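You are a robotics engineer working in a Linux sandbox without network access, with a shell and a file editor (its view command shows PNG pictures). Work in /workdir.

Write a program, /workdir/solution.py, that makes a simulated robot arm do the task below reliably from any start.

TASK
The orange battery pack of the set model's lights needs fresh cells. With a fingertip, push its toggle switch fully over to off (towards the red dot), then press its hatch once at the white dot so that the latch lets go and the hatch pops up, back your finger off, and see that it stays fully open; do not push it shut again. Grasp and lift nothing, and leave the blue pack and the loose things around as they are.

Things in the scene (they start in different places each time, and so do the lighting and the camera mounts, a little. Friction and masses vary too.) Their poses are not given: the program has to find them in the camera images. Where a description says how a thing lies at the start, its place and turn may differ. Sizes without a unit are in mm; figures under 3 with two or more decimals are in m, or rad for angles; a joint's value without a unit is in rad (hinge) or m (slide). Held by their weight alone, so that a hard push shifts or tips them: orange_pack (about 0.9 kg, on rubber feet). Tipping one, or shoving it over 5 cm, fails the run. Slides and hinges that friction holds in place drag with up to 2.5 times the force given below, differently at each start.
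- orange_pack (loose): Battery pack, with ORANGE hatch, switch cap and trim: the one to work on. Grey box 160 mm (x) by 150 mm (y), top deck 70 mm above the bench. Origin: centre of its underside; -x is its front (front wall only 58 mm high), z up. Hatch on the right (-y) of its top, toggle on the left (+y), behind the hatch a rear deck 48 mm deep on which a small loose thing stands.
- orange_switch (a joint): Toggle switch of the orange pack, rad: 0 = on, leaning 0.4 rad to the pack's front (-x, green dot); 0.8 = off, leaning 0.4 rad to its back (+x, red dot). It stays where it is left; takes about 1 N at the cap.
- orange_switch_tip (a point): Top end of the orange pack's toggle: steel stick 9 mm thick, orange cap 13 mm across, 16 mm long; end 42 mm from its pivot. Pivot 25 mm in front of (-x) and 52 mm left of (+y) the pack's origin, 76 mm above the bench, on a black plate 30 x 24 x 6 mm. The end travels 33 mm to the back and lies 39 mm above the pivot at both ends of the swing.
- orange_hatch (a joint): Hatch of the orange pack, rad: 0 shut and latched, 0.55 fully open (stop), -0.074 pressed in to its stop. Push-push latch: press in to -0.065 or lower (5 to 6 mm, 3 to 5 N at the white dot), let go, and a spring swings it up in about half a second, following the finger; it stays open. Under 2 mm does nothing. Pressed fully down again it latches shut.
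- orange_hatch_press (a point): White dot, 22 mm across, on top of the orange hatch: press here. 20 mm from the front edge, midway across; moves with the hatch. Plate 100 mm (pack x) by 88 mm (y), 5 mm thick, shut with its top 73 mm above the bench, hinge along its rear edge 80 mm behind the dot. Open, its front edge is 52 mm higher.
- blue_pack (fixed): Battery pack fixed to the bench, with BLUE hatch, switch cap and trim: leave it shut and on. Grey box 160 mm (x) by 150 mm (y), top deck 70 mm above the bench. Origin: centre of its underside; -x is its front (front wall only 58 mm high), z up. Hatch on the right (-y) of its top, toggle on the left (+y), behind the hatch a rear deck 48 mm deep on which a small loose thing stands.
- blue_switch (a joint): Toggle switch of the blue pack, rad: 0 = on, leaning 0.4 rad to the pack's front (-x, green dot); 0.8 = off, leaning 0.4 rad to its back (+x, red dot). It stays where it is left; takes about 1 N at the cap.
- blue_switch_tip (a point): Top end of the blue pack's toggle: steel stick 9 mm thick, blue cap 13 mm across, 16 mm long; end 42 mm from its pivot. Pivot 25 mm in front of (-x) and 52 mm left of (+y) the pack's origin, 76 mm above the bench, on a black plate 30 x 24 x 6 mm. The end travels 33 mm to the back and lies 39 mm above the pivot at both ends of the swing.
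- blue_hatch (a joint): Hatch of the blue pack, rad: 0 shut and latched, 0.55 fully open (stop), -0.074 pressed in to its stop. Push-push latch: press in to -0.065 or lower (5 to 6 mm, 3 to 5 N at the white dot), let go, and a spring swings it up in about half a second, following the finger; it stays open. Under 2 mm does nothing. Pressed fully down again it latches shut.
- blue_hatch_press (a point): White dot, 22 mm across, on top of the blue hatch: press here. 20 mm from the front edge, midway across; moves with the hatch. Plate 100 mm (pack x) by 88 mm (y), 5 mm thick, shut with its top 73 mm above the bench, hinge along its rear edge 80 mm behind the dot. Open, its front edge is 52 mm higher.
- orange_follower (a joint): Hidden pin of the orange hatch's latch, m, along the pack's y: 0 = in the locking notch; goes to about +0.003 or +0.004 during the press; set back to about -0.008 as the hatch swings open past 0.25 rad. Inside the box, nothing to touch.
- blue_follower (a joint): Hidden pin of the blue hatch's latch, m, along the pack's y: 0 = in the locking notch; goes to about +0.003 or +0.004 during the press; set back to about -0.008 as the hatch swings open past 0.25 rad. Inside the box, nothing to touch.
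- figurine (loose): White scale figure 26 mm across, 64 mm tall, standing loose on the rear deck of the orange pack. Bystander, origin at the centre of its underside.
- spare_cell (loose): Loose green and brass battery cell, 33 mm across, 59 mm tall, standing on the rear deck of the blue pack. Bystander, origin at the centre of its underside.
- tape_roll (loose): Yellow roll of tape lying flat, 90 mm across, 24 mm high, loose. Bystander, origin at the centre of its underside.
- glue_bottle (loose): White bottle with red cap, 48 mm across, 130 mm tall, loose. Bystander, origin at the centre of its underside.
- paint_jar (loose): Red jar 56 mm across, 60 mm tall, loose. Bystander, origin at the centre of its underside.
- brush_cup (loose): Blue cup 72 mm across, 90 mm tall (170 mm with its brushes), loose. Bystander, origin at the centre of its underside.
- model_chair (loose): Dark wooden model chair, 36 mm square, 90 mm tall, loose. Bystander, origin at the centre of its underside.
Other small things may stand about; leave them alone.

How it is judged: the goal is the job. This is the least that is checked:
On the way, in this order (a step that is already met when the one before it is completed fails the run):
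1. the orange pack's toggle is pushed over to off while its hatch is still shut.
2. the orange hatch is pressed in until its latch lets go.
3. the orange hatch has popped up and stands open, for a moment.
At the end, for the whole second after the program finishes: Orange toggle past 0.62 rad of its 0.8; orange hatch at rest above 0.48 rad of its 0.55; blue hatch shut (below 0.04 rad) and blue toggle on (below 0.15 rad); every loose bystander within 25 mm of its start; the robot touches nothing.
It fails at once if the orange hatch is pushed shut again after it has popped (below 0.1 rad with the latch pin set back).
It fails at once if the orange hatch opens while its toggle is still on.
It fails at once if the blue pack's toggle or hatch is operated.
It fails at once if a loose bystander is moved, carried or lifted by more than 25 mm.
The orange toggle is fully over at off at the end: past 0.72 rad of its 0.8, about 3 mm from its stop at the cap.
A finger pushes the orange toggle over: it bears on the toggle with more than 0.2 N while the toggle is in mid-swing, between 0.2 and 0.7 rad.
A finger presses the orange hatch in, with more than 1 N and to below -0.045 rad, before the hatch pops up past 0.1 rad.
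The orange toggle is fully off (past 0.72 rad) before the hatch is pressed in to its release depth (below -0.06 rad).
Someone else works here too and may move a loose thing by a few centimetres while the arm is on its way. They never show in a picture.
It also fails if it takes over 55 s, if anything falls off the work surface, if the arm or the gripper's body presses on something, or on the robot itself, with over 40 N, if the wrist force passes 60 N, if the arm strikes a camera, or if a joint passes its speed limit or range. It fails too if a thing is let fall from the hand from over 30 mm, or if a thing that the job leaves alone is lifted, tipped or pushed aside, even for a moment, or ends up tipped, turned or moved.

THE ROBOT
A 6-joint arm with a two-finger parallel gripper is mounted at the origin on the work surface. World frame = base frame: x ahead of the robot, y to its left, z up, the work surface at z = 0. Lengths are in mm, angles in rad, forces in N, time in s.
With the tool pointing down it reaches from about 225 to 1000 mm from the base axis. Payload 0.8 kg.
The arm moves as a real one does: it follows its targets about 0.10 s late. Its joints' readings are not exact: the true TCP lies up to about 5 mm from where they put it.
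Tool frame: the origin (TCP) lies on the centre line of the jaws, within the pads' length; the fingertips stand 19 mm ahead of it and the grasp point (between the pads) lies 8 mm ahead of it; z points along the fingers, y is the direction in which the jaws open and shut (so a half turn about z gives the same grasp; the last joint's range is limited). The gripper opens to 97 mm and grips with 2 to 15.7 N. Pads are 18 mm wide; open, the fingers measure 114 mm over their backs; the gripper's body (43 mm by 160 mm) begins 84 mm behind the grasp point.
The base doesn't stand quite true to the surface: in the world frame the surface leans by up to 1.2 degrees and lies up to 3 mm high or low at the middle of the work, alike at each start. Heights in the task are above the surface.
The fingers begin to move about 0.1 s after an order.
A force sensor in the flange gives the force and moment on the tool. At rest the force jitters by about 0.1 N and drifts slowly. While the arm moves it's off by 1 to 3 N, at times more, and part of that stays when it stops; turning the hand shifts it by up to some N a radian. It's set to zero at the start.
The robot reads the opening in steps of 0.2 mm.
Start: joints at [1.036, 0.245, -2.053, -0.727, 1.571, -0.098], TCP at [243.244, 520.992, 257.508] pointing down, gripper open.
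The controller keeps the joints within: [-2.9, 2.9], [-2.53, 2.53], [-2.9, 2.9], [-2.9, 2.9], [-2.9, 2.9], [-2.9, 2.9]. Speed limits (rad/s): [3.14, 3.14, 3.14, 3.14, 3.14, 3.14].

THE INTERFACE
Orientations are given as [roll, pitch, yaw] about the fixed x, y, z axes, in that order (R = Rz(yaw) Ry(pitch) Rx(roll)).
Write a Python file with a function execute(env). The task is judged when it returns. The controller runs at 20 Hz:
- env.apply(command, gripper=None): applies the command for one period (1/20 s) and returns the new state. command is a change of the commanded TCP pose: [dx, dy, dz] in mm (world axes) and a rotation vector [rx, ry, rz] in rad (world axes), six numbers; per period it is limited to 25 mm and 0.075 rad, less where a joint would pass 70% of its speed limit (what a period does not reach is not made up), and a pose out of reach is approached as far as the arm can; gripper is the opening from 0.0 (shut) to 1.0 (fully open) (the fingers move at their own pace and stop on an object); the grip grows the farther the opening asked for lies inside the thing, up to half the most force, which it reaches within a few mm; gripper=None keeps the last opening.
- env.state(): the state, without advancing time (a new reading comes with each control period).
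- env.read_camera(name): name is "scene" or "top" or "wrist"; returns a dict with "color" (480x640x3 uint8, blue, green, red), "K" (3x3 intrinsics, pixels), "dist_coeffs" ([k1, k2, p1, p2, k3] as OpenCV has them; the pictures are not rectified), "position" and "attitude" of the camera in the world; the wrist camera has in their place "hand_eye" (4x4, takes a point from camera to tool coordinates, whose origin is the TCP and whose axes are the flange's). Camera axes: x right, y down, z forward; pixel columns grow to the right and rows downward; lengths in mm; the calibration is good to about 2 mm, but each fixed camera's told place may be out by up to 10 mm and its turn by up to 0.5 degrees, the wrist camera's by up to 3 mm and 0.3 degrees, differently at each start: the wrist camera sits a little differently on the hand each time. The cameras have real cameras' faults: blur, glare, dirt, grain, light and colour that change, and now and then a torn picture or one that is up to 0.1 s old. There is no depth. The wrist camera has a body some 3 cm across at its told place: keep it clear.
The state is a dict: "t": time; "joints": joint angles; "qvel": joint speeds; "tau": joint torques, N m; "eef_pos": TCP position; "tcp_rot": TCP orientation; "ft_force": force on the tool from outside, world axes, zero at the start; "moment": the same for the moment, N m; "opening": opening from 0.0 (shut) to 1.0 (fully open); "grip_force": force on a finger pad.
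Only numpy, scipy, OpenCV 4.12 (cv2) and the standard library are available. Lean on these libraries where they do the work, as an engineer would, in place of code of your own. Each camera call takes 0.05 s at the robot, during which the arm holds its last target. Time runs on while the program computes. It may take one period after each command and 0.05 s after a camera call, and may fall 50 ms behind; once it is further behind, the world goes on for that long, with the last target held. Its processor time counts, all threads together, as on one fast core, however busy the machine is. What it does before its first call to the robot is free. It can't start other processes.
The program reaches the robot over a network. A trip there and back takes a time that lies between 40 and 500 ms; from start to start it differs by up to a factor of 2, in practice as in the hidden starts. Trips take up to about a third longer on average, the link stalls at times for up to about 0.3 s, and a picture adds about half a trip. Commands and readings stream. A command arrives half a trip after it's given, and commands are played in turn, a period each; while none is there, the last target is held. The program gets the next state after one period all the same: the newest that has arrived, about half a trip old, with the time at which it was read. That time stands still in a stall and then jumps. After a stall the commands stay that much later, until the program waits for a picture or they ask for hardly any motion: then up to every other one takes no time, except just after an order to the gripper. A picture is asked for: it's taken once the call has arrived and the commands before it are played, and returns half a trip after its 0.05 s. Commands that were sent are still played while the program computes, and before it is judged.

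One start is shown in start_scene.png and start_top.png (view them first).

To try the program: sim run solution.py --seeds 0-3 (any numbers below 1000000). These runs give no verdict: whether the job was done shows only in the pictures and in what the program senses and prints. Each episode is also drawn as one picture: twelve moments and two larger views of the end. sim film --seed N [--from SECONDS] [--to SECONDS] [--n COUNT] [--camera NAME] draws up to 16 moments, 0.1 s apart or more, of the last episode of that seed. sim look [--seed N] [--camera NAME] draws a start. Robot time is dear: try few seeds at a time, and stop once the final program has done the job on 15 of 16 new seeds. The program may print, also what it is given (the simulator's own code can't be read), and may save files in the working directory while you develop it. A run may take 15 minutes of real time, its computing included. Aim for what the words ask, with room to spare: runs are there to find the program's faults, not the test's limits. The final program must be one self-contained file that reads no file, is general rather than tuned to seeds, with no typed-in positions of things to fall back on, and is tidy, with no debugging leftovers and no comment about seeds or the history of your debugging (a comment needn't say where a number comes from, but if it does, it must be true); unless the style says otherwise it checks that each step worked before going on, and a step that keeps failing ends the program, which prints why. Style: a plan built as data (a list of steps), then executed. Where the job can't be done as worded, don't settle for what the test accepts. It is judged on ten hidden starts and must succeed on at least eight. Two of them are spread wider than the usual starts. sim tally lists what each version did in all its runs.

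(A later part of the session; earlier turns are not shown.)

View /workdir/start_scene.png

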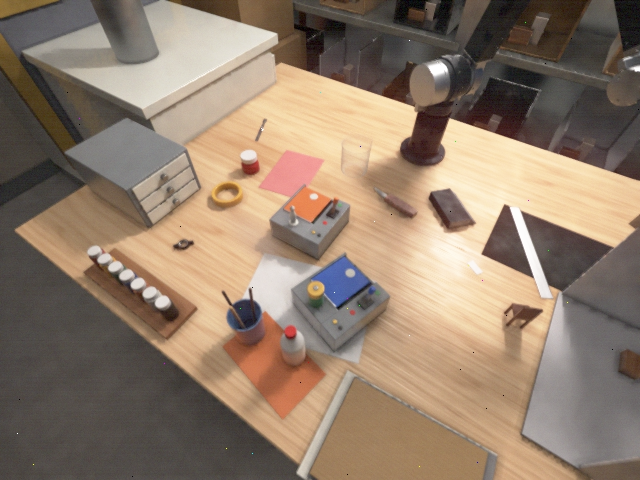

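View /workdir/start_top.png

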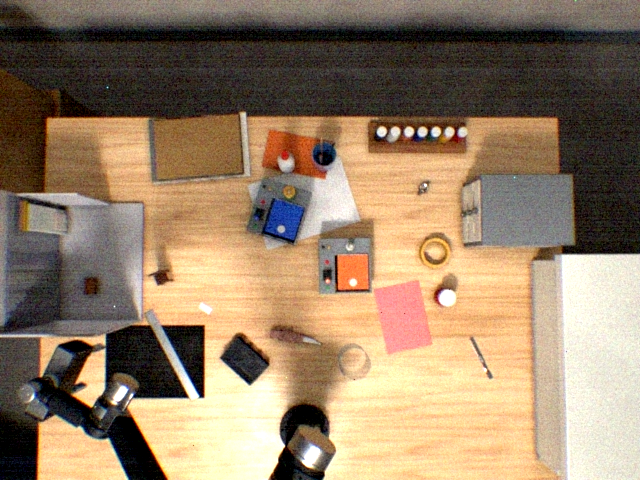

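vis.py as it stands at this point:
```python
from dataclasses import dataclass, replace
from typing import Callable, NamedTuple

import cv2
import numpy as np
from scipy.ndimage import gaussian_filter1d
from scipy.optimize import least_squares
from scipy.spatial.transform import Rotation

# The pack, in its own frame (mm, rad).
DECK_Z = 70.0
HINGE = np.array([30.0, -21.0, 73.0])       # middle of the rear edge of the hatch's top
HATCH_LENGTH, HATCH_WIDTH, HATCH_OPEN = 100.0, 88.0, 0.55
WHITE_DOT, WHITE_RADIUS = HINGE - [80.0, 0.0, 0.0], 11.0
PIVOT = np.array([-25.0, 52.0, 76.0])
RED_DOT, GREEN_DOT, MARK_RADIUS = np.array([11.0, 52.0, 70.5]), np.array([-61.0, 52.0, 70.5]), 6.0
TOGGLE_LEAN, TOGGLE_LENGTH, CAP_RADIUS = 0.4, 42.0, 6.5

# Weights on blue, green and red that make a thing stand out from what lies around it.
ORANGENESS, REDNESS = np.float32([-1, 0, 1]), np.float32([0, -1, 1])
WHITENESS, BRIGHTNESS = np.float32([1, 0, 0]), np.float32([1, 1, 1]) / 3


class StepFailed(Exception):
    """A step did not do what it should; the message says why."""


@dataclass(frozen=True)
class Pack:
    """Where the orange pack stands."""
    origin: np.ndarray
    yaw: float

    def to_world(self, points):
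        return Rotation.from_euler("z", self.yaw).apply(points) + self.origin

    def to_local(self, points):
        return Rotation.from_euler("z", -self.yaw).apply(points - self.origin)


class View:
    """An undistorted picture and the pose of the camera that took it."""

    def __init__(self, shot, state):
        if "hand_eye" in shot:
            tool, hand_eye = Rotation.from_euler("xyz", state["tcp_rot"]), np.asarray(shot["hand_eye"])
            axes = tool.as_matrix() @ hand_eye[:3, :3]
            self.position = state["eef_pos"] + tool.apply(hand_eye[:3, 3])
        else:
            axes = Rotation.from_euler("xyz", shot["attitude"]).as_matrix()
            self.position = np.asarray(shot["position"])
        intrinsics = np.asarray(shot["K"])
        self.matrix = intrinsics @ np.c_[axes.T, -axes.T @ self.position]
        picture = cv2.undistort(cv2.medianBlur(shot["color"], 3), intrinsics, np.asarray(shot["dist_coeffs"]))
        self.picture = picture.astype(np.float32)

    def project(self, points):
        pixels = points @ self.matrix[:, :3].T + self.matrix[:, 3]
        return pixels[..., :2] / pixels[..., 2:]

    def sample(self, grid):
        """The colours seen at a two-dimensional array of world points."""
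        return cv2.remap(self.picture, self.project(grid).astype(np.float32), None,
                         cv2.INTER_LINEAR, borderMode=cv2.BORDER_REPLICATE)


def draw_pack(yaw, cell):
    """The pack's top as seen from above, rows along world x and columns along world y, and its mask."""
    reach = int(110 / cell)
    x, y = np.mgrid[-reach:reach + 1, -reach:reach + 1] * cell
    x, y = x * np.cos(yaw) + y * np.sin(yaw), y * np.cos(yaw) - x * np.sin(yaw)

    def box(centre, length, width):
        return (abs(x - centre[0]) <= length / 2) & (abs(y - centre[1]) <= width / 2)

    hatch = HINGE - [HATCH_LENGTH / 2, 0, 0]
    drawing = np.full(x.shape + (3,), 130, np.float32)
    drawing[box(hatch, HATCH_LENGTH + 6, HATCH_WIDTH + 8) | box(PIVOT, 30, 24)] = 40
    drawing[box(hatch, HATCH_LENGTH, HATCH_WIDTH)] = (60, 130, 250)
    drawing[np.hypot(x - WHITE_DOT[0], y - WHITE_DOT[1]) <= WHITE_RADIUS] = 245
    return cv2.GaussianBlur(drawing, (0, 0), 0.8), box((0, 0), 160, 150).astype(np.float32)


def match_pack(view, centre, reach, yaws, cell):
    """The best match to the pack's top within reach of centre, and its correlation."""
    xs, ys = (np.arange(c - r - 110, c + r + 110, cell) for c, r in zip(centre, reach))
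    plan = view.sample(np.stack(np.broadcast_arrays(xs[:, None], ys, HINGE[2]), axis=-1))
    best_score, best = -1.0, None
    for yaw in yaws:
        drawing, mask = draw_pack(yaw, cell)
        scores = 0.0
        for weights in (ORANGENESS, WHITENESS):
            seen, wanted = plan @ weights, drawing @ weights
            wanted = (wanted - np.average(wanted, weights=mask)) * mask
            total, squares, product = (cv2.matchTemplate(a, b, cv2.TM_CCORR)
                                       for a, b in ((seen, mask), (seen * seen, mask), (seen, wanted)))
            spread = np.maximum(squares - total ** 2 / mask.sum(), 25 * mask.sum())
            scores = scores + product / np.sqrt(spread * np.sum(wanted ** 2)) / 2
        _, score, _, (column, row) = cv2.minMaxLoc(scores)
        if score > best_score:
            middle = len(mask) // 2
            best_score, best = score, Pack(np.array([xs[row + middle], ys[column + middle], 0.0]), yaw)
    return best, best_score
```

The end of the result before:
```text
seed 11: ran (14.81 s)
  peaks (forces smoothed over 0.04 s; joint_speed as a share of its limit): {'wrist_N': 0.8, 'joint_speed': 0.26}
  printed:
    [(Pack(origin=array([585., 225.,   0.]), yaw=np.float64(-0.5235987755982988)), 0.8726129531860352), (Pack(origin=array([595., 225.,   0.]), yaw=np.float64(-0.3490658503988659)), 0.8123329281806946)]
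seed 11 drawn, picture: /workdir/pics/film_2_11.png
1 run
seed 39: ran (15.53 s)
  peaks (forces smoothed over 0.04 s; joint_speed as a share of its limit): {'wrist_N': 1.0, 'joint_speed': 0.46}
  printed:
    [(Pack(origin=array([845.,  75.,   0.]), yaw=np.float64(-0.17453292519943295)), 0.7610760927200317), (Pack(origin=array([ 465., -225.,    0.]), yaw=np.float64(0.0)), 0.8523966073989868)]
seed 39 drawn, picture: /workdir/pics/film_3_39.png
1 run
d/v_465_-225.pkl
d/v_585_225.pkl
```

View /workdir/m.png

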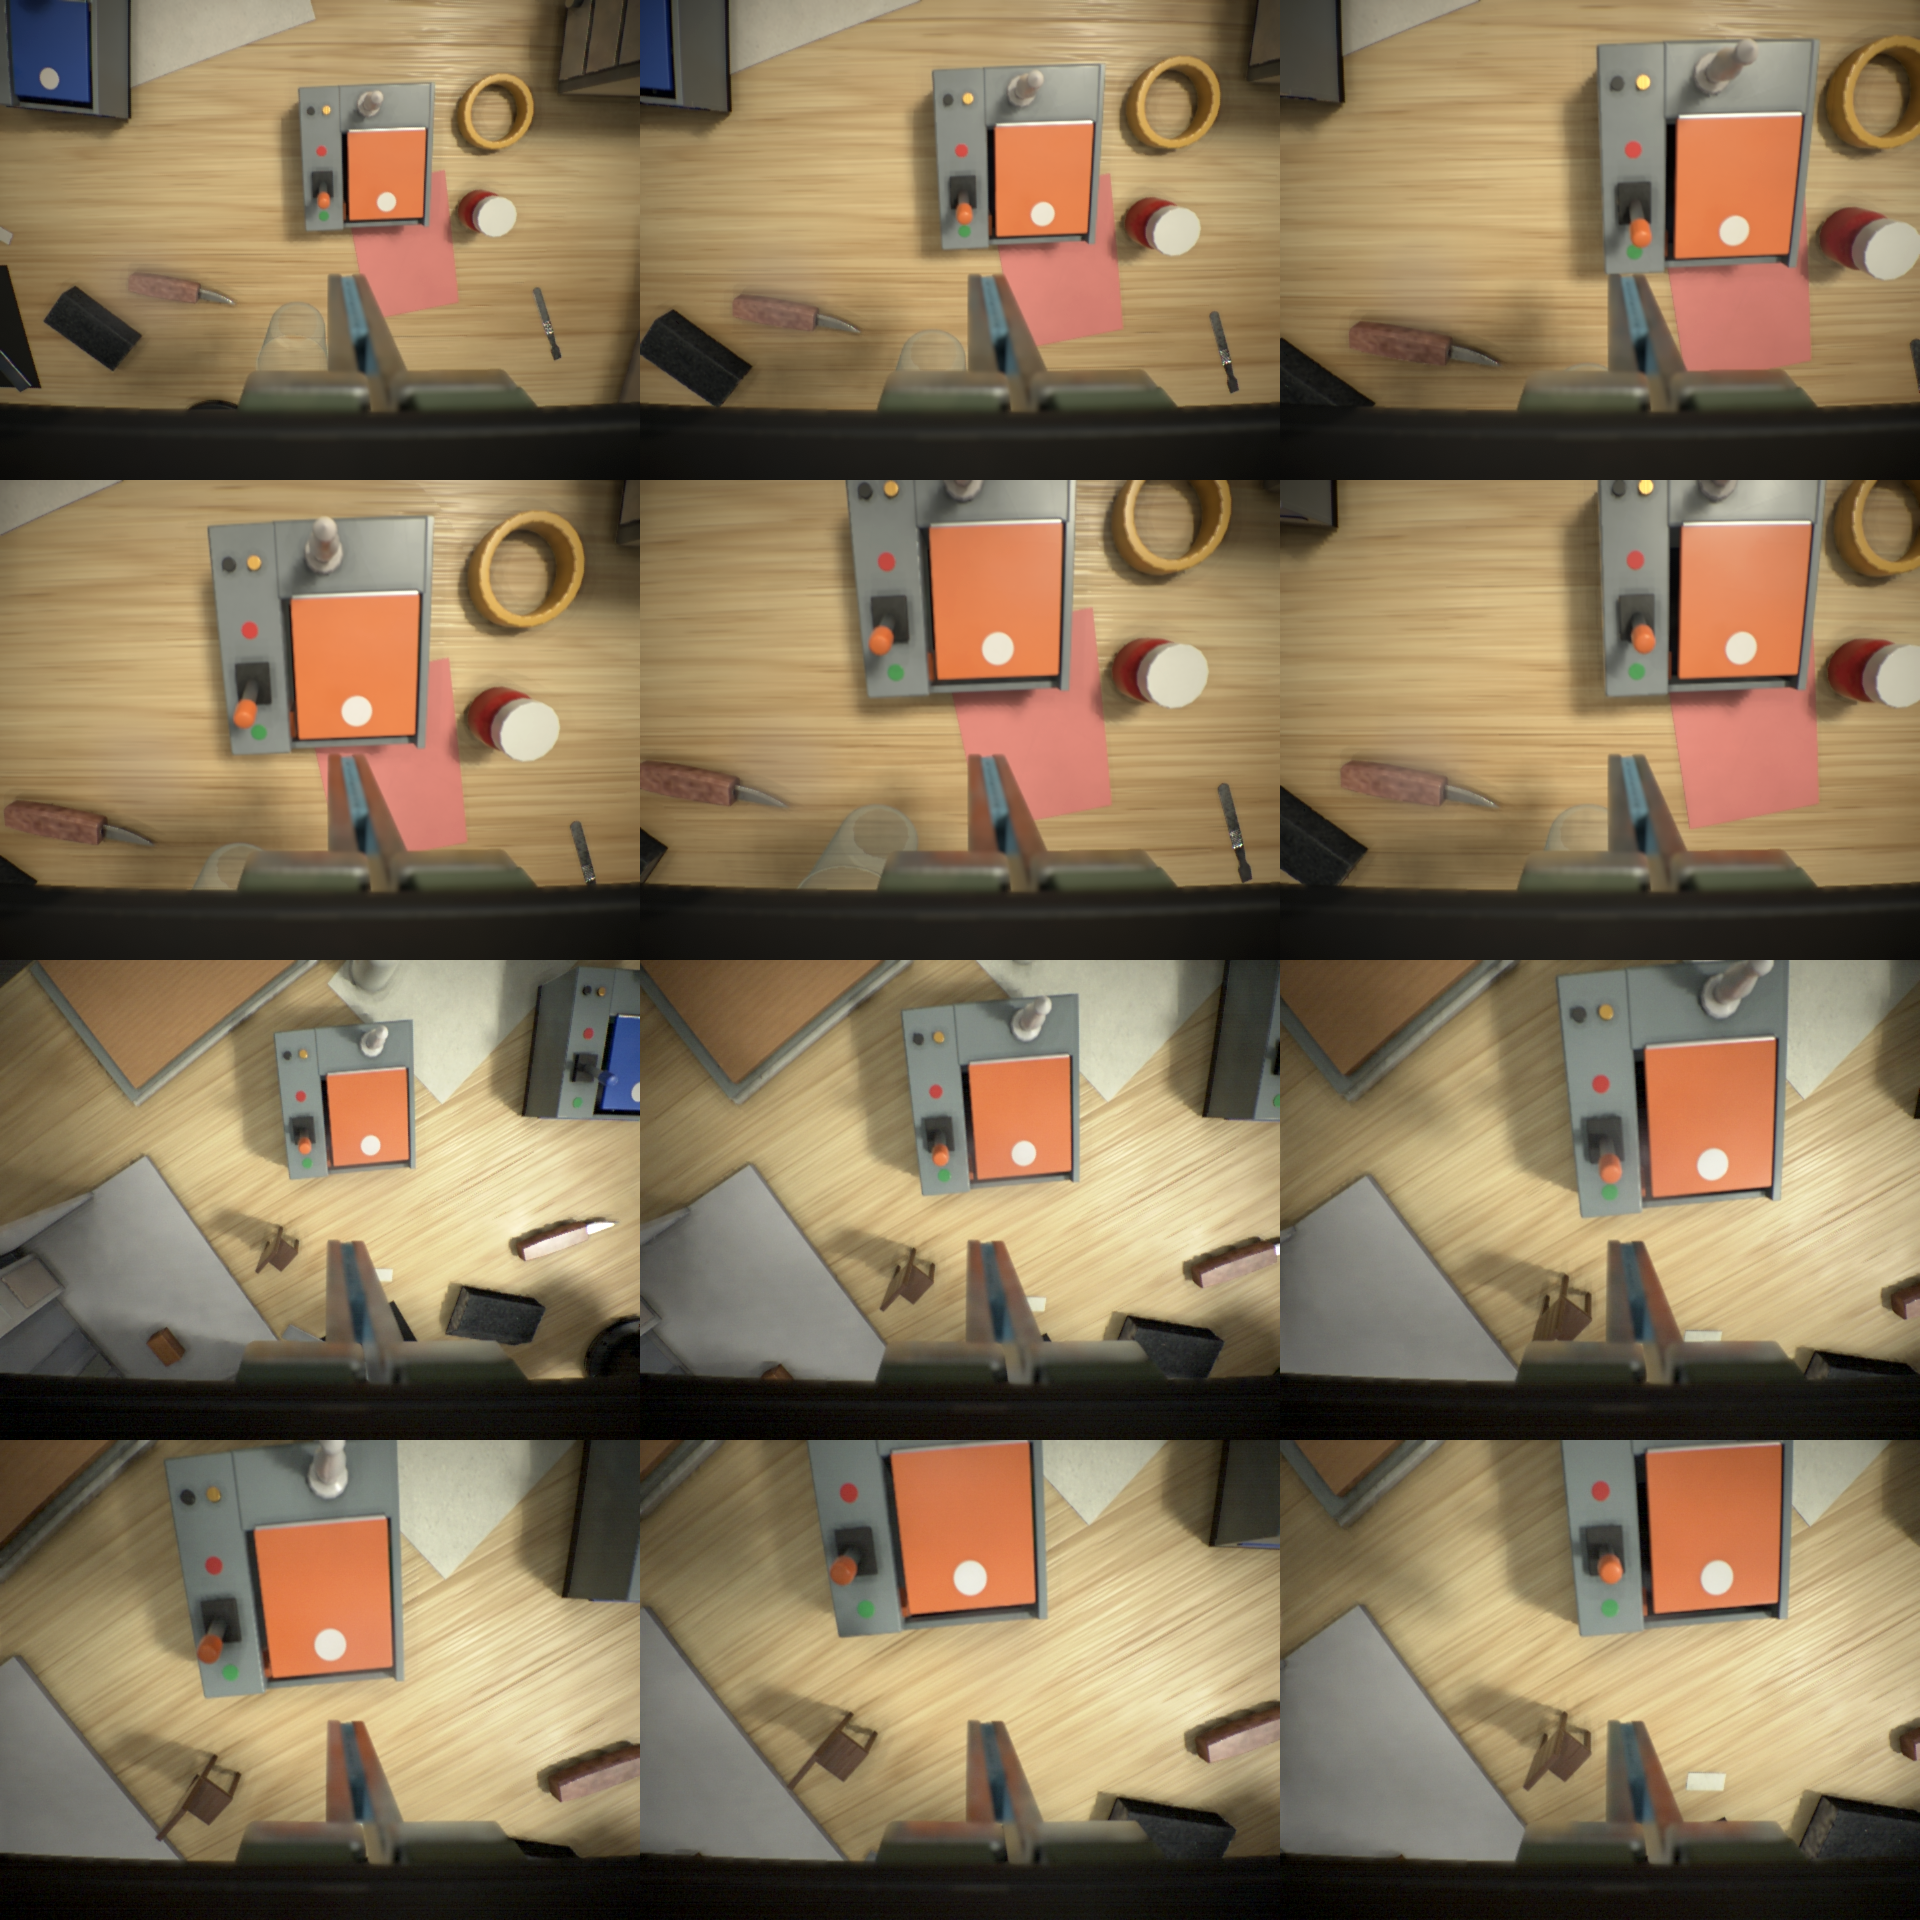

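```bash
cd /workdir; cat > fit.py <<'E'


class Outline(NamedTuple):
    """Points on an edge of the pack, their outward normals, and the colour that drops across the edge."""
    points: np.ndarray
    normals: np.ndarray
    weights: np.ndarray
    on_hatch: bool


def circle(centre, radius, count, weights, on_hatch):
    angles = np.linspace(0, 2 * np.pi, count, endpoint=False)
    normals = np.c_[np.cos(angles), np.sin(angles), np.zeros(count)]
    return Outline(centre + radius * normals, normals, weights, on_hatch)


def hatch_rim(count=16):
    """The hatch's sides and front; the hinge rod hides its rear edge."""
    along, half = np.linspace(0.1, 0.9, count), HATCH_WIDTH / 2
    points = [(-HATCH_LENGTH * a, side * half, 0) for side in (1, -1) for a in along]
    points += [(-HATCH_LENGTH, HATCH_WIDTH * a - half, 0) for a in along]
    normals = np.repeat([(0.0, 1, 0), (0, -1, 0), (-1, 0, 0)], count, axis=0)
    return Outline(HINGE + points, normals, ORANGENESS, True)


OUTLINES = (hatch_rim(),
            circle(WHITE_DOT, WHITE_RADIUS, 24, WHITENESS, True),
            circle(RED_DOT, MARK_RADIUS, 16, REDNESS, False),
            circle(GREEN_DOT, MARK_RADIUS, 16, -REDNESS, False))


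def find_edges(view, points, normals, weights, reach):
    """For each point, the pixel along its normal where the colour drops most, and the normal in the picture."""
    offsets = np.arange(-reach, reach + 0.01, 0.2)
    profiles = view.sample(points[:, None] + offsets[:, None] * normals[:, None]) @ weights
    slopes = gaussian_filter1d(profiles, 3, order=1, mode="nearest")
    pixels = view.project(points + offsets[slopes.argmin(axis=1), None] * normals)
    across = view.project(points + normals) - view.project(points)
    return pixels, across / np.linalg.norm(across, axis=1, keepdims=True)


def fit_pack(view, guess, hatch, hatch_free=False):
    """Fit the outlines to the picture. Returns the pack, the hatch angle and each outline's share of good points.

    Each outline may swell or shrink a little, as blur and exposure make it do.
    """
    def placed(values, swell=1.0):
        pack, swing = Pack(values[:3], values[3]), Rotation.from_euler("y", values[4])
        for outline, margin in zip(OUTLINES, values[5:]):
            points = outline.points + swell * margin * outline.normals
            pair = np.r_[points, points + outline.normals]
            pair = pack.to_world(swing.apply(pair - HINGE) + HINGE if outline.on_hatch else pair)
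            yield pair[:len(points)], pair[len(points):] - pair[:len(points)]

    def misses(values):
        return [np.sum((view.project(points) - pixels) * across, axis=1)
                for (points, _), (pixels, across) in zip(placed(values), edges)]

    def residuals(values):
        hold = 0.0 if hatch_free else 1e3
        return np.concatenate(misses(values) + [values[5:], [hold * (values[4] - hatch)]])

    values = np.r_[guess.origin, guess.yaw, hatch, np.zeros(len(OUTLINES))]
    for reach in (7.0, 4.0, 2.5):
        edges = [find_edges(view, points, normals, outline.weights, reach)
                 for (points, normals), outline in zip(placed(values), OUTLINES)]
        values = least_squares(residuals, values, loss="soft_l1", f_scale=reach / 6, x_scale="jac", max_nfev=12).x
    shares = np.array([np.mean(abs(miss) < 1.0) for miss in misses(values)])
    return Pack(values[:3], values[3]), values[4], shares, values[5:]
E
cat > t2.py <<'E'
exec(open('vis.py').read()+open('fit.py').read())
import pickle,time,glob
np.set_printoptions(precision=2,suppress=True,linewidth=160)
def cen(v,pack,c,w,r):
    for _ in range(3):
        o=circle(c,r,24,w,0);P=pack.to_world(o.points);N=pack.to_world(o.points+o.normals)-P
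        px,ac=find_edges(v,P,N,w,3)
        f=lambda a:np.sum((v.project(pack.to_world(o.points+[a[0],a[1],0]+a[2]*o.normals))-px)*ac,1)
        a=least_squares(f,np.zeros(3),loss='soft_l1',f_scale=.3).x; c=c+[a[0],a[1],0]
    return c[:2],round(r+a[2],2)
for f in sorted(glob.glob('d/v_*')):
    og,yaw,out=pickle.load(open(f,'rb'));pk=Pack(og,yaw);rays=[]
    for c,s in out:
        t=time.process_time()
        v=View(c,s)
        p,sc=match_pack(v,pk.origin[:2],(70,70),pk.yaw+np.radians(np.arange(-20,21,4)),2.5)
        t1=time.process_time()
        p2,h,sh,m=fit_pack(v,p,0.)
        print(p.origin,'%.3f %.2f'%(p.yaw,sc),p2.origin,'%.3f'%p2.yaw,sh,m,'%.2f %.2f'%(t1-t,time.process_time()-t1))
        print('     ',cen(v,p2,WHITE_DOT,WHITENESS,11),cen(v,p2,RED_DOT,REDNESS,6),cen(v,p2,GREEN_DOT,-REDNESS,6), 'cap',cp:=cen(v,p2,PIVOT+36*np.array([-np.sin(.4),0,np.cos(.4)]),ORANGENESS,6.5), 'plate',cen(v,p2,PIVOT,-BRIGHTNESS,13)[0])
E
python3 t2.py
```

```text
[ 460. -235.    0.] 0.070 0.84 [ 462.04 -236.15    4.88] 0.052 [1.   1.   1.   0.62] [-0.27  0.08 -0.4  -0.12] 0.07 0.03
      (array([-49.77, -20.93]), np.float64(11.08)) (array([10.91, 51.79]), np.float64(5.56)) (array([-62.64,  52.68]), np.float64(5.88)) cap (array([-39.26,  52.17]), np.float64(7.59)) plate [-23.26  52.65]
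[ 460. -235.    0.] 0.070 0.83 [ 461.65 -235.81    4.26] 0.052 [0.96 1.   1.   0.5 ] [-0.41  0.13 -0.28 -0.32] 0.06 0.03
      (array([-49.76, -21.01]), np.float64(11.12)) (array([10.82, 51.8 ]), np.float64(5.72)) (array([-62.42,  52.72]), np.float64(5.81)) cap (array([-39.23,  52.21]), np.float64(7.84)) plate [-23.24  52.81]
[ 460. -235.    0.] 0.070 0.81 [ 461.88 -235.42    3.84] 0.051 [0.83 1.   1.   0.31] [-0.51  0.12 -0.24 -0.29] 0.06 0.03
      (array([-49.89, -21.  ]), np.float64(11.14)) (array([10.73, 51.66]), np.float64(5.77)) (array([-62.85,  52.93]), np.float64(5.58)) cap (array([-39.51,  52.42]), np.float64(7.89)) plate [-24.54  54.1 ]
[ 460. -235.    0.] 0.070 0.83 [ 461.08 -236.3     4.12] 0.052 [0.9  1.   1.   0.44] [-0.5   0.14 -0.25  0.19] 0.06 0.02
      (array([-49.85, -20.91]), np.float64(11.16)) (array([10.63, 51.93]), np.float64(5.78)) (array([-62.35,  52.62]), np.float64(5.86)) cap (array([-39.52,  51.8 ]), np.float64(7.92)) plate [-24.26  51.87]
[ 460. -235.    0.] 0.070 0.77 [ 460.4  -236.17    4.5 ] 0.050 [0.92 1.   1.   0.25] [-0.47  0.07 -0.19 -0.33] 0.06 0.02
      (array([-49.66, -20.82]), np.float64(11.11)) (array([10.85, 51.94]), np.float64(5.8)) (array([-62.53,  52.54]), np.float64(5.78)) cap (array([-39.74,  51.75]), np.float64(7.76)) plate [-23.85  51.72]
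[ 460. -235.    0.] 0.070 0.76 [ 461.44 -235.23    4.17] 0.049 [0.88 1.   1.   0.38] [-0.37  0.11 -0.23 -0.39] 0.06 0.03
      (array([-49.74, -20.96]), np.float64(11.11)) (array([10.86, 51.8 ]), np.float64(5.8)) (array([-62.72,  52.67]), np.float64(5.77)) cap (array([-39.82,  52.51]), np.float64(7.57)) plate [-24.49  53.77]
[602.5 227.5   0. ] -0.454 0.87 [603.59 226.88  10.84] -0.423 [1.   1.   1.   0.56] [-0.53  0.06 -0.47 -0.15] 0.06 0.02
      (array([-49.73, -20.94]), np.float64(11.06)) (array([10.77, 51.83]), np.float64(5.51)) (array([-62.49,  52.78]), np.float64(5.66)) cap (array([-39.44,  51.38]), np.float64(7.66)) plate [-23.8   52.49]
[602.5 227.5   0. ] -0.454 0.85 [603.4  226.79   9.85] -0.424 [1.   1.   1.   0.25] [-0.56  0.04 -0.33  0.07] 0.06 0.02
      (array([-49.78, -21.06]), np.float64(11.05)) (array([10.75, 51.87]), np.float64(5.63)) (array([-62.7 ,  52.79]), np.float64(5.79)) cap (array([-39.43,  51.49]), np.float64(7.76)) plate [-22.63  52.15]
[600. 225.   0.] -0.454 0.80 [603.33 226.9    8.76] -0.424 [0.92 1.   1.   0.25] [-0.66  0.04 -0.27 -0.5 ] 0.06 0.03
      (array([-49.7 , -21.05]), np.float64(11.04)) (array([10.93, 51.89]), np.float64(5.75)) (array([-62.63,  52.65]), np.float64(5.89)) cap (array([-39.46,  51.72]), np.float64(7.86)) plate [-21.6   51.94]
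[602.5 227.5   0. ] -0.454 0.82 [602.84 226.45  10.36] -0.421 [0.92 1.   1.   0.31] [-0.78  0.03 -0.28 -0.36] 0.06 0.03
      (array([-49.64, -20.85]), np.float64(11.03)) (array([10.74, 51.93]), np.float64(5.74)) (array([-62.44,  52.59]), np.float64(5.78)) cap (array([-39.21,  50.79]), np.float64(7.9)) plate [-23.33  50.99]
[602.5 227.5   0. ] -0.454 0.80 [602.22 227.19  10.81] -0.424 [0.98 1.   1.   0.25] [-0.72  0.03 -0.25 -0.26] 0.06 0.03
      (array([-49.53, -20.9 ]), np.float64(11.03)) (array([10.95, 51.92]), np.float64(5.77)) (array([-62.39,  52.43]), np.float64(5.8)) cap (array([-39.63,  50.73]), np.float64(7.54)) plate [-23.97  51.34]
[602.5 225.    0. ] -0.454 0.80 [603.09 227.54   8.97] -0.428 [0.96 1.   1.   0.19] [-0.59 -0.   -0.21 -0.35] 0.06 0.03
      (array([-49.59, -21.13]), np.float64(11.02)) (array([11.05, 51.88]), np.float64(5.8)) (array([-62.82,  52.43]), np.float64(5.82)) cap (array([-39.8 ,  51.54]), np.float64(7.42)) plate [-21.59  52.41]
```

```bash
cd /workdir; cat > t3.py <<'E'
exec(open('vis.py').read()+open('fit.py').read())
import pickle,time,glob
np.set_printoptions(precision=2,suppress=True,linewidth=160)
V=[];crops=[]
for f in sorted(glob.glob('d/v_*')):
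    og,yaw,out=pickle.load(open(f,'rb'));pk=Pack(og,yaw)
    for c,s in out:
        v=View(c,s)
        p,sc=match_pack(v,pk.origin[:2],(70,70),pk.yaw+np.radians(np.arange(-20,21,4)),2.5)
        p,h,sh,m=fit_pack(v,p,0.)
        E=[find_edges(v,p.to_world(o.points),p.to_world(o.points+o.normals)-p.to_world(o.points),o.weights,4) for o in OUTLINES]
        V.append((v,p,E))
        u=v.project(p.to_world(PIVOT+[-10,0,20])).astype(int)
        if s['eef_pos'][2]<200: crops.append(cv2.resize(c['color'][u[1]-40:u[1]+40,u[0]-40:u[0]+40],None,fx=5,fy=5,interpolation=cv2.INTER_CUBIC))
cv2.imwrite('m.png',np.vstack([np.hstack(crops[:4]),np.hstack(crops[4:])]))
def res(a):
    r=[]
    for i,(v,p,E) in enumerate(V):
        q=a[4+8*i:12+8*i];pk=Pack(q[:3],q[3])
        for k,(o,(px,ac)) in enumerate(zip(OUTLINES,E)):
            d=[0,0,0] if k<2 else [a[2*k-4],a[2*k-3],0]
            r.append(np.sum((v.project(pk.to_world(o.points+d+q[4+k]*o.normals))-px)*ac,1))
    return np.concatenate(r)
a=np.r_[np.zeros(4),np.concatenate([np.r_[p.origin,p.yaw,0,0,0,0] for v,p,E in V])]
s=least_squares(res,a,loss='soft_l1',f_scale=.3,x_scale='jac',max_nfev=40);print(s.x[:4]);print(s.x[4:].reshape(-1,8),np.std(s.fun))
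E
python3 t3.py
```

View /workdir/m.png

```text
[-1.    0.37 -2.57  0.48]
[[ 462.45 -236.59    4.2     0.04   -0.11    0.12   -0.41   -0.28]
 [ 462.05 -236.28    3.61    0.04   -0.21    0.13   -0.29   -0.33]
 [ 462.28 -235.71    3.82    0.04   -0.39    0.11   -0.3    -0.64]
 [ 461.47 -236.67    3.68    0.04   -0.33    0.15   -0.21   -0.26]
 [ 460.89 -236.48    3.99    0.04   -0.27    0.09   -0.18   -0.35]
 [ 461.89 -235.68    3.7     0.04   -0.17    0.16   -0.19   -0.38]
 [ 603.8   226.34   10.14   -0.43   -0.37    0.07   -0.46   -0.4 ]
 [ 603.57  226.33    9.4    -0.43   -0.45    0.06   -0.35   -0.34]
 [ 603.54  226.38    8.41   -0.43   -0.51    0.06   -0.25   -0.22]
 [ 603.1   225.99    9.91   -0.43   -0.6     0.05   -0.23   -0.32]
 [ 602.66  226.68   10.01   -0.43   -0.5     0.07   -0.24   -0.26]
 [ 603.36  226.98    8.57   -0.44   -0.43    0.07   -0.23   -0.29]] 0.3808951417268213
```

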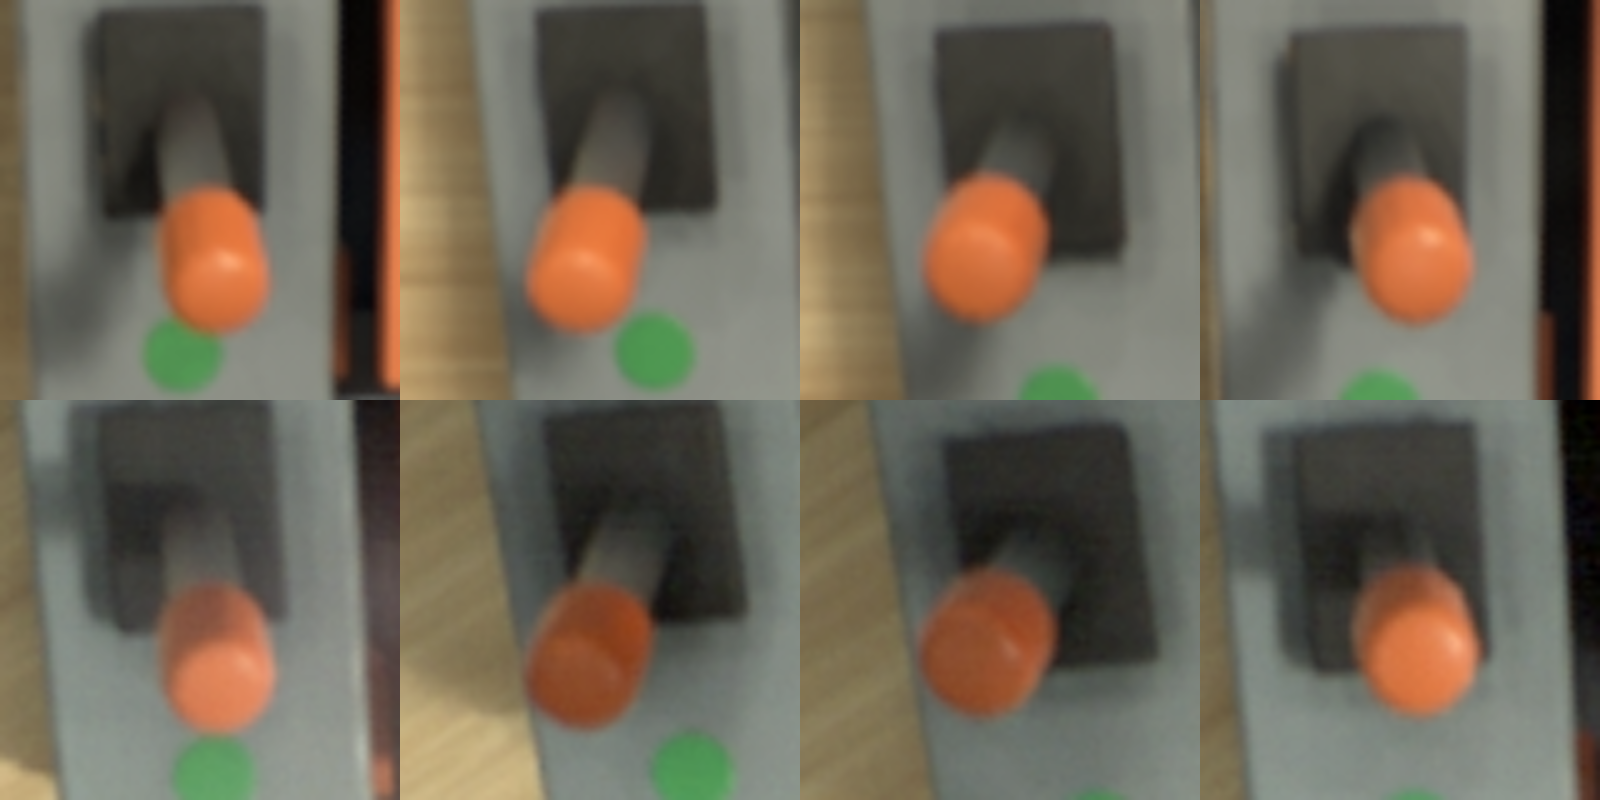

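```bash
cd /workdir; cat > solution.py <<'E'
"""Switch the orange battery pack off with a fingertip, then press its hatch so that it pops open.

The fixed cameras say roughly where the pack is, and the wrist camera measures it again before every
touch. The shut fingers push until the force sensor feels a stop, and each result is checked by eye.
Lengths are in mm, angles in rad and forces in N.
"""
from dataclasses import dataclass
from typing import Callable, NamedTuple

import cv2
import numpy as np
from scipy.ndimage import gaussian_filter1d
from scipy.optimize import least_squares
from scipy.spatial.transform import Rotation

# The pack, in its own frame.
HINGE = np.array([32.0, -21.5, 73.0])       # middle of the rear edge of the hatch's top
HATCH_LENGTH, HATCH_WIDTH, HATCH_OPEN = 100.0, 88.0, 0.55
WHITE_DOT, WHITE_RADIUS = HINGE - [80.0, 0.0, 0.0], 11.0
RED_DOT, GREEN_DOT, MARK_RADIUS = np.array([12.0, 52.0, 70.5]), np.array([-61.7, 52.0, 70.5]), 6.0
PIVOT = np.array([-25.0, 52.0, 76.0])
TOGGLE_LEAN = 0.4
CAP_DISTANCE = 34.0                         # from the pivot to the middle of the cap

# Places of the fingertip, in the pack's frame.
OVERVIEW = np.array([-66.0, 30.0, 260.0])
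ABOVE_TOGGLE = np.array([-66.0, 52.0, 150.0])
BEFORE_TOGGLE = np.array([-66.0, 52.0, 104.0])
TOGGLE_STOP = np.array([-29.0, 52.0, 104.0])
ABOVE_HATCH = np.array([-60.0, -21.5, 150.0])
NEAR_HATCH = WHITE_DOT + [0.0, 0.0, 20.0]
CLEAR_OF_HATCH = np.array([-66.0, -21.5, 175.0])

# The robot.
PERIOD = 0.05
FINGERTIP = 19.0                            # ahead of the TCP
TRAVEL_HEIGHT = 320.0
SEARCH_CENTRE, SEARCH_REACH = (550.0, 0.0), (300.0, 480.0)
TIME_LIMIT = 52.0

# Weights on blue, green and red that make a thing stand out from what lies around it.
ORANGENESS, REDNESS, WHITENESS = np.float32([-1, 0, 1]), np.float32([0, -1, 1]), np.float32([1, 0, 0])


class StepFailed(Exception):
    """A step did not do what it should; the message says why."""


# ---------------------------------------------------------------------------------------- seeing

@dataclass(frozen=True)
class Pack:
    """Where the orange pack stands."""
    origin: np.ndarray
    yaw: float

    def turn(self, vectors):
        return Rotation.from_euler("z", self.yaw).apply(vectors)

    def to_world(self, points):
        return self.turn(points) + self.origin


class View:
    """An undistorted picture and the projection of the camera that took it."""

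    def __init__(self, shot, state):
        if "hand_eye" in shot:
            tool, hand_eye = Rotation.from_euler("xyz", state["tcp_rot"]), np.asarray(shot["hand_eye"])
            axes = tool.as_matrix() @ hand_eye[:3, :3]
            position = state["eef_pos"] + tool.apply(hand_eye[:3, 3])
        else:
            axes = Rotation.from_euler("xyz", shot["attitude"]).as_matrix()
            position = np.asarray(shot["position"])
        intrinsics = np.asarray(shot["K"])
        self.matrix = intrinsics @ np.c_[axes.T, -axes.T @ position]
        picture = cv2.undistort(cv2.medianBlur(shot["color"], 3), intrinsics, np.asarray(shot["dist_coeffs"]))
        self.picture = picture.astype(np.float32)

    def project(self, points):
        pixels = points @ self.matrix[:, :3].T + self.matrix[:, 3]
        return pixels[..., :2] / pixels[..., 2:]

    def sample(self, grid):
        """The colours seen at a two-dimensional array of world points."""
        return cv2.remap(self.picture, self.project(grid).astype(np.float32), None,
                         cv2.INTER_LINEAR, borderMode=cv2.BORDER_REPLICATE)


DRAWING_REACH = 110.0


def draw_pack(yaw, cell):
    """The pack's top as seen from above, rows along world x and columns along world y, and its mask."""
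    cells = int(DRAWING_REACH / cell)
    x, y = np.mgrid[-cells:cells + 1, -cells:cells + 1] * cell
    x, y = x * np.cos(yaw) + y * np.sin(yaw), y * np.cos(yaw) - x * np.sin(yaw)

    def box(centre, length, width):
        return (abs(x - centre[0]) <= length / 2) & (abs(y - centre[1]) <= width / 2)

    hatch = HINGE - [HATCH_LENGTH / 2, 0, 0]
    drawing = np.full(x.shape + (3,), 130, np.float32)
    drawing[box(hatch, HATCH_LENGTH + 6, HATCH_WIDTH + 8) | box(PIVOT, 30, 24)] = 40
    drawing[box(hatch, HATCH_LENGTH, HATCH_WIDTH)] = (60, 130, 250)
    drawing[np.hypot(x - WHITE_DOT[0], y - WHITE_DOT[1]) <= WHITE_RADIUS] = 245
    return cv2.GaussianBlur(drawing, (0, 0), 0.8), box((0, 0), 160, 150).astype(np.float32)


def match_pack(view, centre, reach, yaws, cell, count=1):
    """The best few matches to the pack's top within reach of centre, as (correlation, pack)."""
    xs, ys = (np.arange(c - r - DRAWING_REACH, c + r + DRAWING_REACH, cell) for c, r in zip(centre, reach))
    plan = view.sample(np.stack(np.broadcast_arrays(xs[:, None], ys, HINGE[2]), axis=-1))

    def correlate(seen, wanted, mask):
        wanted = (wanted - np.average(wanted, weights=mask)) * mask
        total, squares, product = (cv2.matchTemplate(a, b, cv2.TM_CCORR)
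                                   for a, b in ((seen, mask), (seen * seen, mask), (seen, wanted)))
        spread = np.maximum(squares - total ** 2 / mask.sum(), 25 * mask.sum())     # blank areas score low
        return product / np.sqrt(spread * np.sum(wanted ** 2))

    scores = np.array([np.mean([correlate(plan @ w, drawing @ w, mask) for w in (ORANGENESS, WHITENESS)], axis=0)
                       for drawing, mask in (draw_pack(yaw, cell) for yaw in yaws)])
    best, middle, matches = scores.max(axis=0), int(DRAWING_REACH / cell), []
    for _ in range(count):
        _, score, _, (column, row) = cv2.minMaxLoc(best)
        origin = np.array([xs[row + middle], ys[column + middle], 0.0])
        matches.append((score, Pack(origin, yaws[scores[:, row, column].argmax()])))
        cv2.circle(best, (column, row), middle, -1.0, cv2.FILLED)
    return matches


class Outline(NamedTuple):
    """Points on an edge of the pack, their outward normals, and the colour that drops across the edge."""
    points: np.ndarray
    normals: np.ndarray
    weights: np.ndarray
    on_hatch: bool


def circle(centre, radius, count, weights, on_hatch):
    angles = np.linspace(0, 2 * np.pi, count, endpoint=False)
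    normals = np.c_[np.cos(angles), np.sin(angles), np.zeros(count)]
    return Outline(centre + radius * normals, normals, weights, on_hatch)


def hatch_rim(count):
    """The hatch's sides and front; the hinge rod hides its rear edge."""
    along, half = np.linspace(0.1, 0.9, count), HATCH_WIDTH / 2
    points = [(-HATCH_LENGTH * a, side * half, 0) for side in (1, -1) for a in along]
    points += [(-HATCH_LENGTH, HATCH_WIDTH * a - half, 0) for a in along]
    normals = np.repeat([(0.0, 1, 0), (0, -1, 0), (-1, 0, 0)], count, axis=0)
    return Outline(HINGE + points, normals, ORANGENESS, True)


OUTLINES = (hatch_rim(16),
            circle(WHITE_DOT, WHITE_RADIUS, 24, WHITENESS, True),
            circle(RED_DOT, MARK_RADIUS, 16, REDNESS, False),
            circle(GREEN_DOT, MARK_RADIUS, 16, -REDNESS, False))


def find_edges(view, points, normals, weights, reach):
    """For each point, the pixel along its normal where the colour drops most, and that normal in the picture."""
    offsets = np.arange(-reach, reach + 0.01, 0.2)
    profiles = view.sample(points[:, None] + offsets[:, None] * normals[:, None]) @ weights
    slopes = gaussian_filter1d(profiles, 3, order=1, mode="nearest")
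    pixels = view.project(points + offsets[slopes.argmin(axis=1), None] * normals)
    across = view.project(points + normals) - view.project(points)
    return pixels, across / np.linalg.norm(across, axis=1, keepdims=True)


def fit_pack(view, guess, hatch_open=False):
    """Fit the outlines to the picture: the pack and its hatch angle, or None if they don't fit.

    A shut hatch is held at zero, an open one is free to swing. Each outline may swell or shrink a
    little, as blur and exposure make it do.
    """
    def placed(values):
        pack, swing = Pack(values[:3], values[3]), Rotation.from_euler("y", values[4])
        for outline, swell in zip(OUTLINES, values[5:]):
            points, normals = outline.points + swell * outline.normals, outline.normals
            if outline.on_hatch:
                points, normals = swing.apply(points - HINGE) + HINGE, swing.apply(normals)
            yield pack.to_world(points), pack.turn(normals)

    def misses(values):
        return [np.sum((view.project(points) - pixels) * across, axis=1)
                for (points, _), (pixels, across) in zip(placed(values), edges)]

    def residuals(values):
        return np.concatenate(misses(values) + [values[5:], [0.0 if hatch_open else 1e3 * values[4]]])

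    values = np.r_[guess.origin, guess.yaw, HATCH_OPEN if hatch_open else 0.0, np.zeros(len(OUTLINES))]
    for reach in (7.0, 4.0, 2.5):
        edges = [find_edges(view, points, normals, outline.weights, reach)
                 for (points, normals), outline in zip(placed(values), OUTLINES)]
        values = least_squares(residuals, values, loss="soft_l1", f_scale=reach / 6, x_scale="jac", max_nfev=12).x
    rim, white, red, green = (np.mean(abs(miss) < 1.2) for miss in misses(values))
    if min(rim, white, max(red, green)) < 0.7 or abs(values[5:]).max() > 2.5 or abs(values[2]) > 30:
        return None
    return Pack(values[:3], values[3]), values[4]


def toggle_angle(view, pack):
    """The toggle's angle, from the middle of the orange patch on the arc its cap swings through."""
    lean, side = np.meshgrid(np.linspace(-0.8, 0.8, 129), np.linspace(-10, 10, 49))
    arc = PIVOT + np.stack([CAP_DISTANCE * np.sin(lean), side, CAP_DISTANCE * np.cos(lean)], axis=-1)
    orange = view.sample(pack.to_world(arc.reshape(-1, 3)).reshape(arc.shape)) @ ORANGENESS
    _, patch = cv2.threshold(orange.clip(0, 255).astype(np.uint8), 0, 1, cv2.THRESH_OTSU)
    count, labels, stats, _ = cv2.connectedComponentsWithStats(patch)
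    areas = stats[1:, cv2.CC_STAT_AREA] / patch.size
    if count < 2 or not 0.08 < areas.max() < 0.35:
        return None
    return lean[labels == 1 + areas.argmax()].mean() + TOGGLE_LEAN


# ---------------------------------------------------------------------------------------- moving

class Arm:
    """Moves the tip of the shut fingers, which point straight down."""

    def __init__(self, env):
        self.env = env
        self.state = env.state()
        self.target = self.tip
        self.rotation = Rotation.from_euler("xyz", self.state["tcp_rot"])

    @property
    def tip(self):
        return np.asarray(self.state["eef_pos"]) - [0, 0, FINGERTIP]

    @property
    def force(self):
        return np.asarray(self.state["ft_force"])

    def send(self, shift=(0, 0, 0), turn=(0, 0, 0)):
        self.state = self.env.apply(np.r_[shift, turn].astype(float), 0.0)
        self.target = self.target + shift
        self.rotation = Rotation.from_rotvec(turn) * self.rotation

    def look(self, camera):
        shot = self.env.read_camera(camera)
        self.state = self.env.state()
        return View(shot, self.state)

    def glide(self, goal, speed, yaw=None):
        """Send a straight move with a smooth start and end, at the given mean speed."""
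        shift, turn = goal - self.target, np.zeros(3)
        if yaw is not None:
            turn = (Rotation.from_euler("xyz", [np.pi, 0, yaw]) * self.rotation.inv()).as_rotvec()
        duration = max(np.linalg.norm(shift) / speed, np.linalg.norm(turn) / 0.7, 0.3)
        for share in np.diff((1 - np.cos(np.linspace(0, np.pi, int(duration / PERIOD) + 2))) / 2):
            self.send(share * shift, share * turn)

    def settle(self):
        """Wait until the arm stands still at its target, and return the force it feels there."""
        forces = []
        for _ in range(50):
            self.send()
            still = abs(np.asarray(self.state["qvel"])).max() < 0.01 and np.linalg.norm(self.tip - self.target) < 2.5
            forces = forces + [self.force] if still else []
            if len(forces) == 3:
                return np.mean(forces, axis=0)
        raise StepFailed(f"the arm stopped {np.linalg.norm(self.tip - self.target):.0f} mm from its target")

    def move(self, goal, speed, yaw=None):
        self.glide(goal, speed, yaw)
        return self.settle()

    def feel(self, direction, distance, free_force, limit, lead):
        """Creep along direction until something pushes back with more than limit; False if nothing does.

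        The target is never more than lead ahead of the last reading, so a slow or stalled link
        slows the finger down instead of driving it into the stop.
        """
        start, first = self.target, self.tip
        for _ in range(160):
            if (free_force - self.force) @ direction > limit:
                return True
            sent, done = (self.target - start) @ direction, (self.tip - first) @ direction
            if done >= distance:
                break
            self.send(direction * np.clip(done + lead - sent, 0.02, lead / 6))
        return False


# ---------------------------------------------------------------------------------------- the job

class Job:
    """What the robot knows about the pack, and the actions and checks that the plan is made of."""

    def __init__(self, env):
        self.arm = Arm(env)
        self.pack = None
        self.view = None
        self.rejected = []

    def survey(self):
        """Take the best match in the fixed cameras that has not already proved to be something else."""
        yaws = np.radians(np.arange(-100, 101, 10))
        matches = [match for camera in ("top", "scene")
                   for match in match_pack(self.arm.look(camera), SEARCH_CENTRE, SEARCH_REACH, yaws, 5.0, count=2)]
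        _, self.pack = max(matches, key=lambda match: match[0] - 0.2 * sum(
            np.linalg.norm(match[1].origin - place) < 60 for place in self.rejected))
        self.rejected.append(self.pack.origin)

    def travel(self, place):
        """Go to a place over the pack, above everything on the bench."""
        goal = self.pack.to_world(place)
        self.arm.glide(np.r_[self.arm.target[:2], TRAVEL_HEIGHT], 150)
        self.arm.glide(np.r_[goal[:2], TRAVEL_HEIGHT], 260, self.pack.yaw)
        self.arm.move(goal, 150)

    def go(self, place, speed=120):
        self.arm.move(self.pack.to_world(place), speed, self.pack.yaw)

    def rise(self):
        """Lift the finger straight up, clear of the toggle and the open hatch."""
        height = max(self.arm.target[2], self.pack.origin[2] + ABOVE_TOGGLE[2])
        self.arm.glide(np.r_[self.arm.target[:2], height], 100)

    def locate(self):
        """Measure the pack, its hatch shut, with the wrist camera; returns how far it lies from where it was."""
        before = self.pack
        for _ in range(3):
            self.view = self.arm.look("wrist")
            yaws = before.yaw + np.radians(np.arange(-28, 29, 4))
            (_, guess), = match_pack(self.view, before.origin[:2], (80, 80), yaws, 2.5)
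            fit = fit_pack(self.view, guess) or fit_pack(self.view, before)
            if fit:
                self.pack = fit[0]
                return max(np.linalg.norm(self.pack.to_world(p) - before.to_world(p)) for p in (PIVOT, WHITE_DOT))
        raise StepFailed("the wrist camera does not see the orange pack with its hatch shut")

    def line_up(self, place):
        """Go to a place over the pack, and follow the pack until a fresh picture finds it unmoved."""
        for _ in range(4):
            self.go(place)
            if self.locate() < 4.0:
                return
        raise StepFailed("the pack does not stay in one place")

    def push_toggle(self):
        forward = self.pack.turn([1.0, 0, 0])
        free_force = self.arm.move(self.pack.to_world(BEFORE_TOGGLE), 80, self.pack.yaw)
        if self.locate() > 5.0:
            raise StepFailed("the pack moved as the finger came down")
        self.arm.move(self.pack.to_world(TOGGLE_STOP) - 6 * forward, 30)
        self.arm.feel(forward, 12, free_force, 5.0, 1.0)
        self.arm.glide(self.arm.target - 20 * forward, 50)

    def check_toggle_off(self):
        self.locate()
        angle = toggle_angle(self.view, self.pack)
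        if angle is None:
            raise StepFailed("the toggle's cap is not to be seen")
        if angle < 0.74:
            raise StepFailed(f"the toggle stands at {angle:.2f} rad")
        print(f"toggle seen at {angle:.2f} rad")

    def press_hatch(self):
        down = np.array([0, 0, -1.0])
        self.arm.glide(self.pack.to_world(NEAR_HATCH), 80, self.pack.yaw)
        free_force = self.arm.move(self.pack.to_world(WHITE_DOT) - 6 * down, 40)
        self.arm.feel(down, 20, free_force, 10.0, 1.5)
        self.arm.glide(self.arm.target - 15 * down, 30)

    def check_hatch_open(self):
        for _ in range(3):
            fit = fit_pack(self.arm.look("wrist"), self.pack, hatch_open=True)
            if fit and fit[1] > 0.5:
                print(f"hatch seen at {fit[1]:.2f} rad")
                return
        raise StepFailed("the hatch is not seen fully open")


class Step(NamedTuple):
    """Actions and a check, each a method of Job with its arguments; all are repeated if one fails."""
    name: str
    actions: list
    check: tuple
    tries: int


PLAN = [
    Step("find the orange pack",
         [(Job.survey,), (Job.travel, OVERVIEW)],
         (Job.locate,), tries=3),
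    Step("push the toggle over to off",
         [(Job.rise,), (Job.line_up, ABOVE_TOGGLE), (Job.push_toggle,), (Job.rise,), (Job.go, ABOVE_TOGGLE)],
         (Job.check_toggle_off,), tries=3),
    Step("press the hatch so that it pops up",
         [(Job.rise,), (Job.line_up, ABOVE_HATCH), (Job.press_hatch,), (Job.go, CLEAR_OF_HATCH, 70)],
         (Job.check_hatch_open,), tries=2),
]


def run_step(job, step):
    for attempt in range(1, step.tries + 1):
        try:
            for action, *arguments in step.actions + [step.check]:
                action(job, *arguments)
            return True
        except StepFailed as failure:
            print(f"{step.name}, try {attempt} of {step.tries}: {failure}")
    return False


def execute(env):
    job = Job(env)
    for step in PLAN:
        if not run_step(job, step):
            print(f"stopped: could not {step.name}")
            return
        print(f"{job.arm.state['t']:.1f} s, done: {step.name}")
E
cat > dev_tail.py <<'E'

import pickle,time as _t
np.set_printoptions(precision=2,suppress=True,linewidth=160)
_execute=execute;_fit=fit_pack;_feel=Arm.feel;_ta=toggle_angle
LOG={'st':[],'shots':[],'feel':[],'fits':[]}
def fit_pack(v,g,hatch_open=False):
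    r=_fit(v,g,hatch_open); LOG['fits'].append((len(LOG['shots'])-1,g.origin,g.yaw,hatch_open,r and (r[0].origin,r[0].yaw,r[1])))
    print('   fit',LOG['st'][-1][1]['t'],r and (r[0].origin,round(float(r[0].yaw),3))); return r
def feel(self,d,dist,ff,*a,**k):
    i=len(LOG['st']);r=_feel(self,d,dist,ff,*a,**k);LOG['feel'].append((i,len(LOG['st']),d,ff,r));print('   feel',r,len(LOG['st'])-i);return r
Arm.feel=feel
class W:
    def __init__(s,e): s.e=e;s.c=np.array(e.state()['eef_pos'])
    def state(s): return s.e.state()
    def apply(s,c,g=None):
        r=s.e.apply(c,g);s.c=s.c+c[:3];LOG['st'].append((s.c,r));return r
    def read_camera(s,n):
        r=s.e.read_camera(n);LOG['shots'].append((n,r,s.e.state()));return r
def execute(env):
    try: _execute(W(env))
    finally:
        f='d/log_%d.pkl'%(abs(LOG['shots'][0][1]['position'][0])*1000);print('   ',f);pickle.dump(LOG,open(f,'wb'))
E
cat > plot.py <<'E'
import pickle,sys,numpy as np
L=pickle.load(open(sys.argv[1],'rb'))
for i,j,d,ff,r in L['feel']:
    print('feel',r);o=L['st'][i-1][0]
    for k in range(i-int(sys.argv[2]),j+14):
        c,s=L['st'][k];f=ff-s['ft_force']
        print(f"{'*' if i<=k<j else ' '} t{s['t']:.2f} cmd {(c-o)@d:6.2f} pos {(s['eef_pos']-o)@d:6.2f} F {f@d:5.2f} other {np.linalg.norm(f-(f@d)*d):.2f} fz {f[2]:.2f}")
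E
cat solution.py dev_tail.py > dev.py; sim run dev.py --seeds 0
```

```text
seed 0: ran (34.2 s, 1.09 s of it while the program computed)
  peaks (forces smoothed over 0.04 s; joint_speed as a share of its limit): {'wrist_N': 11.66, 'joint_speed': 0.21}
  printed:
       fit 4.3917 (array([535.49, 247.89,   8.08]), -0.384)
    4.7 s, done: find the orange pack
       fit 6.5333 (array([535.19, 247.02,   7.47]), -0.382)
       fit 7.9917 (array([534.89, 246.62,   7.47]), -0.383)
       feel True 83
       fit 15.6667 (array([535.17, 246.92,   7.2 ]), -0.384)
    toggle seen at 0.80 rad
    16.0 s, done: push the toggle over to off
       fit 17.55 (array([535.17, 246.68,   9.54]), -0.38)
       feel True 145
       fit 29.3083 None
       fit 29.3083 None
       fit 29.3083 None
    press the hatch so that it pops up, try 1 of 2: the hatch is not seen fully open
       fit 31.425 None
       fit 31.425 None
       fit 31.425 None
       fit 31.425 None
       fit 31.425 None
       fit 31.425 None
    press the hatch so that it pops up, try 2 of 2: the wrist camera does not see the orange pack with its hatch shut
    stopped: could not press the hatch so that it pops up
        d/log_465785.pkl
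seed 0 drawn, picture: /workdir/pics/film_4_0.png
1 run
```

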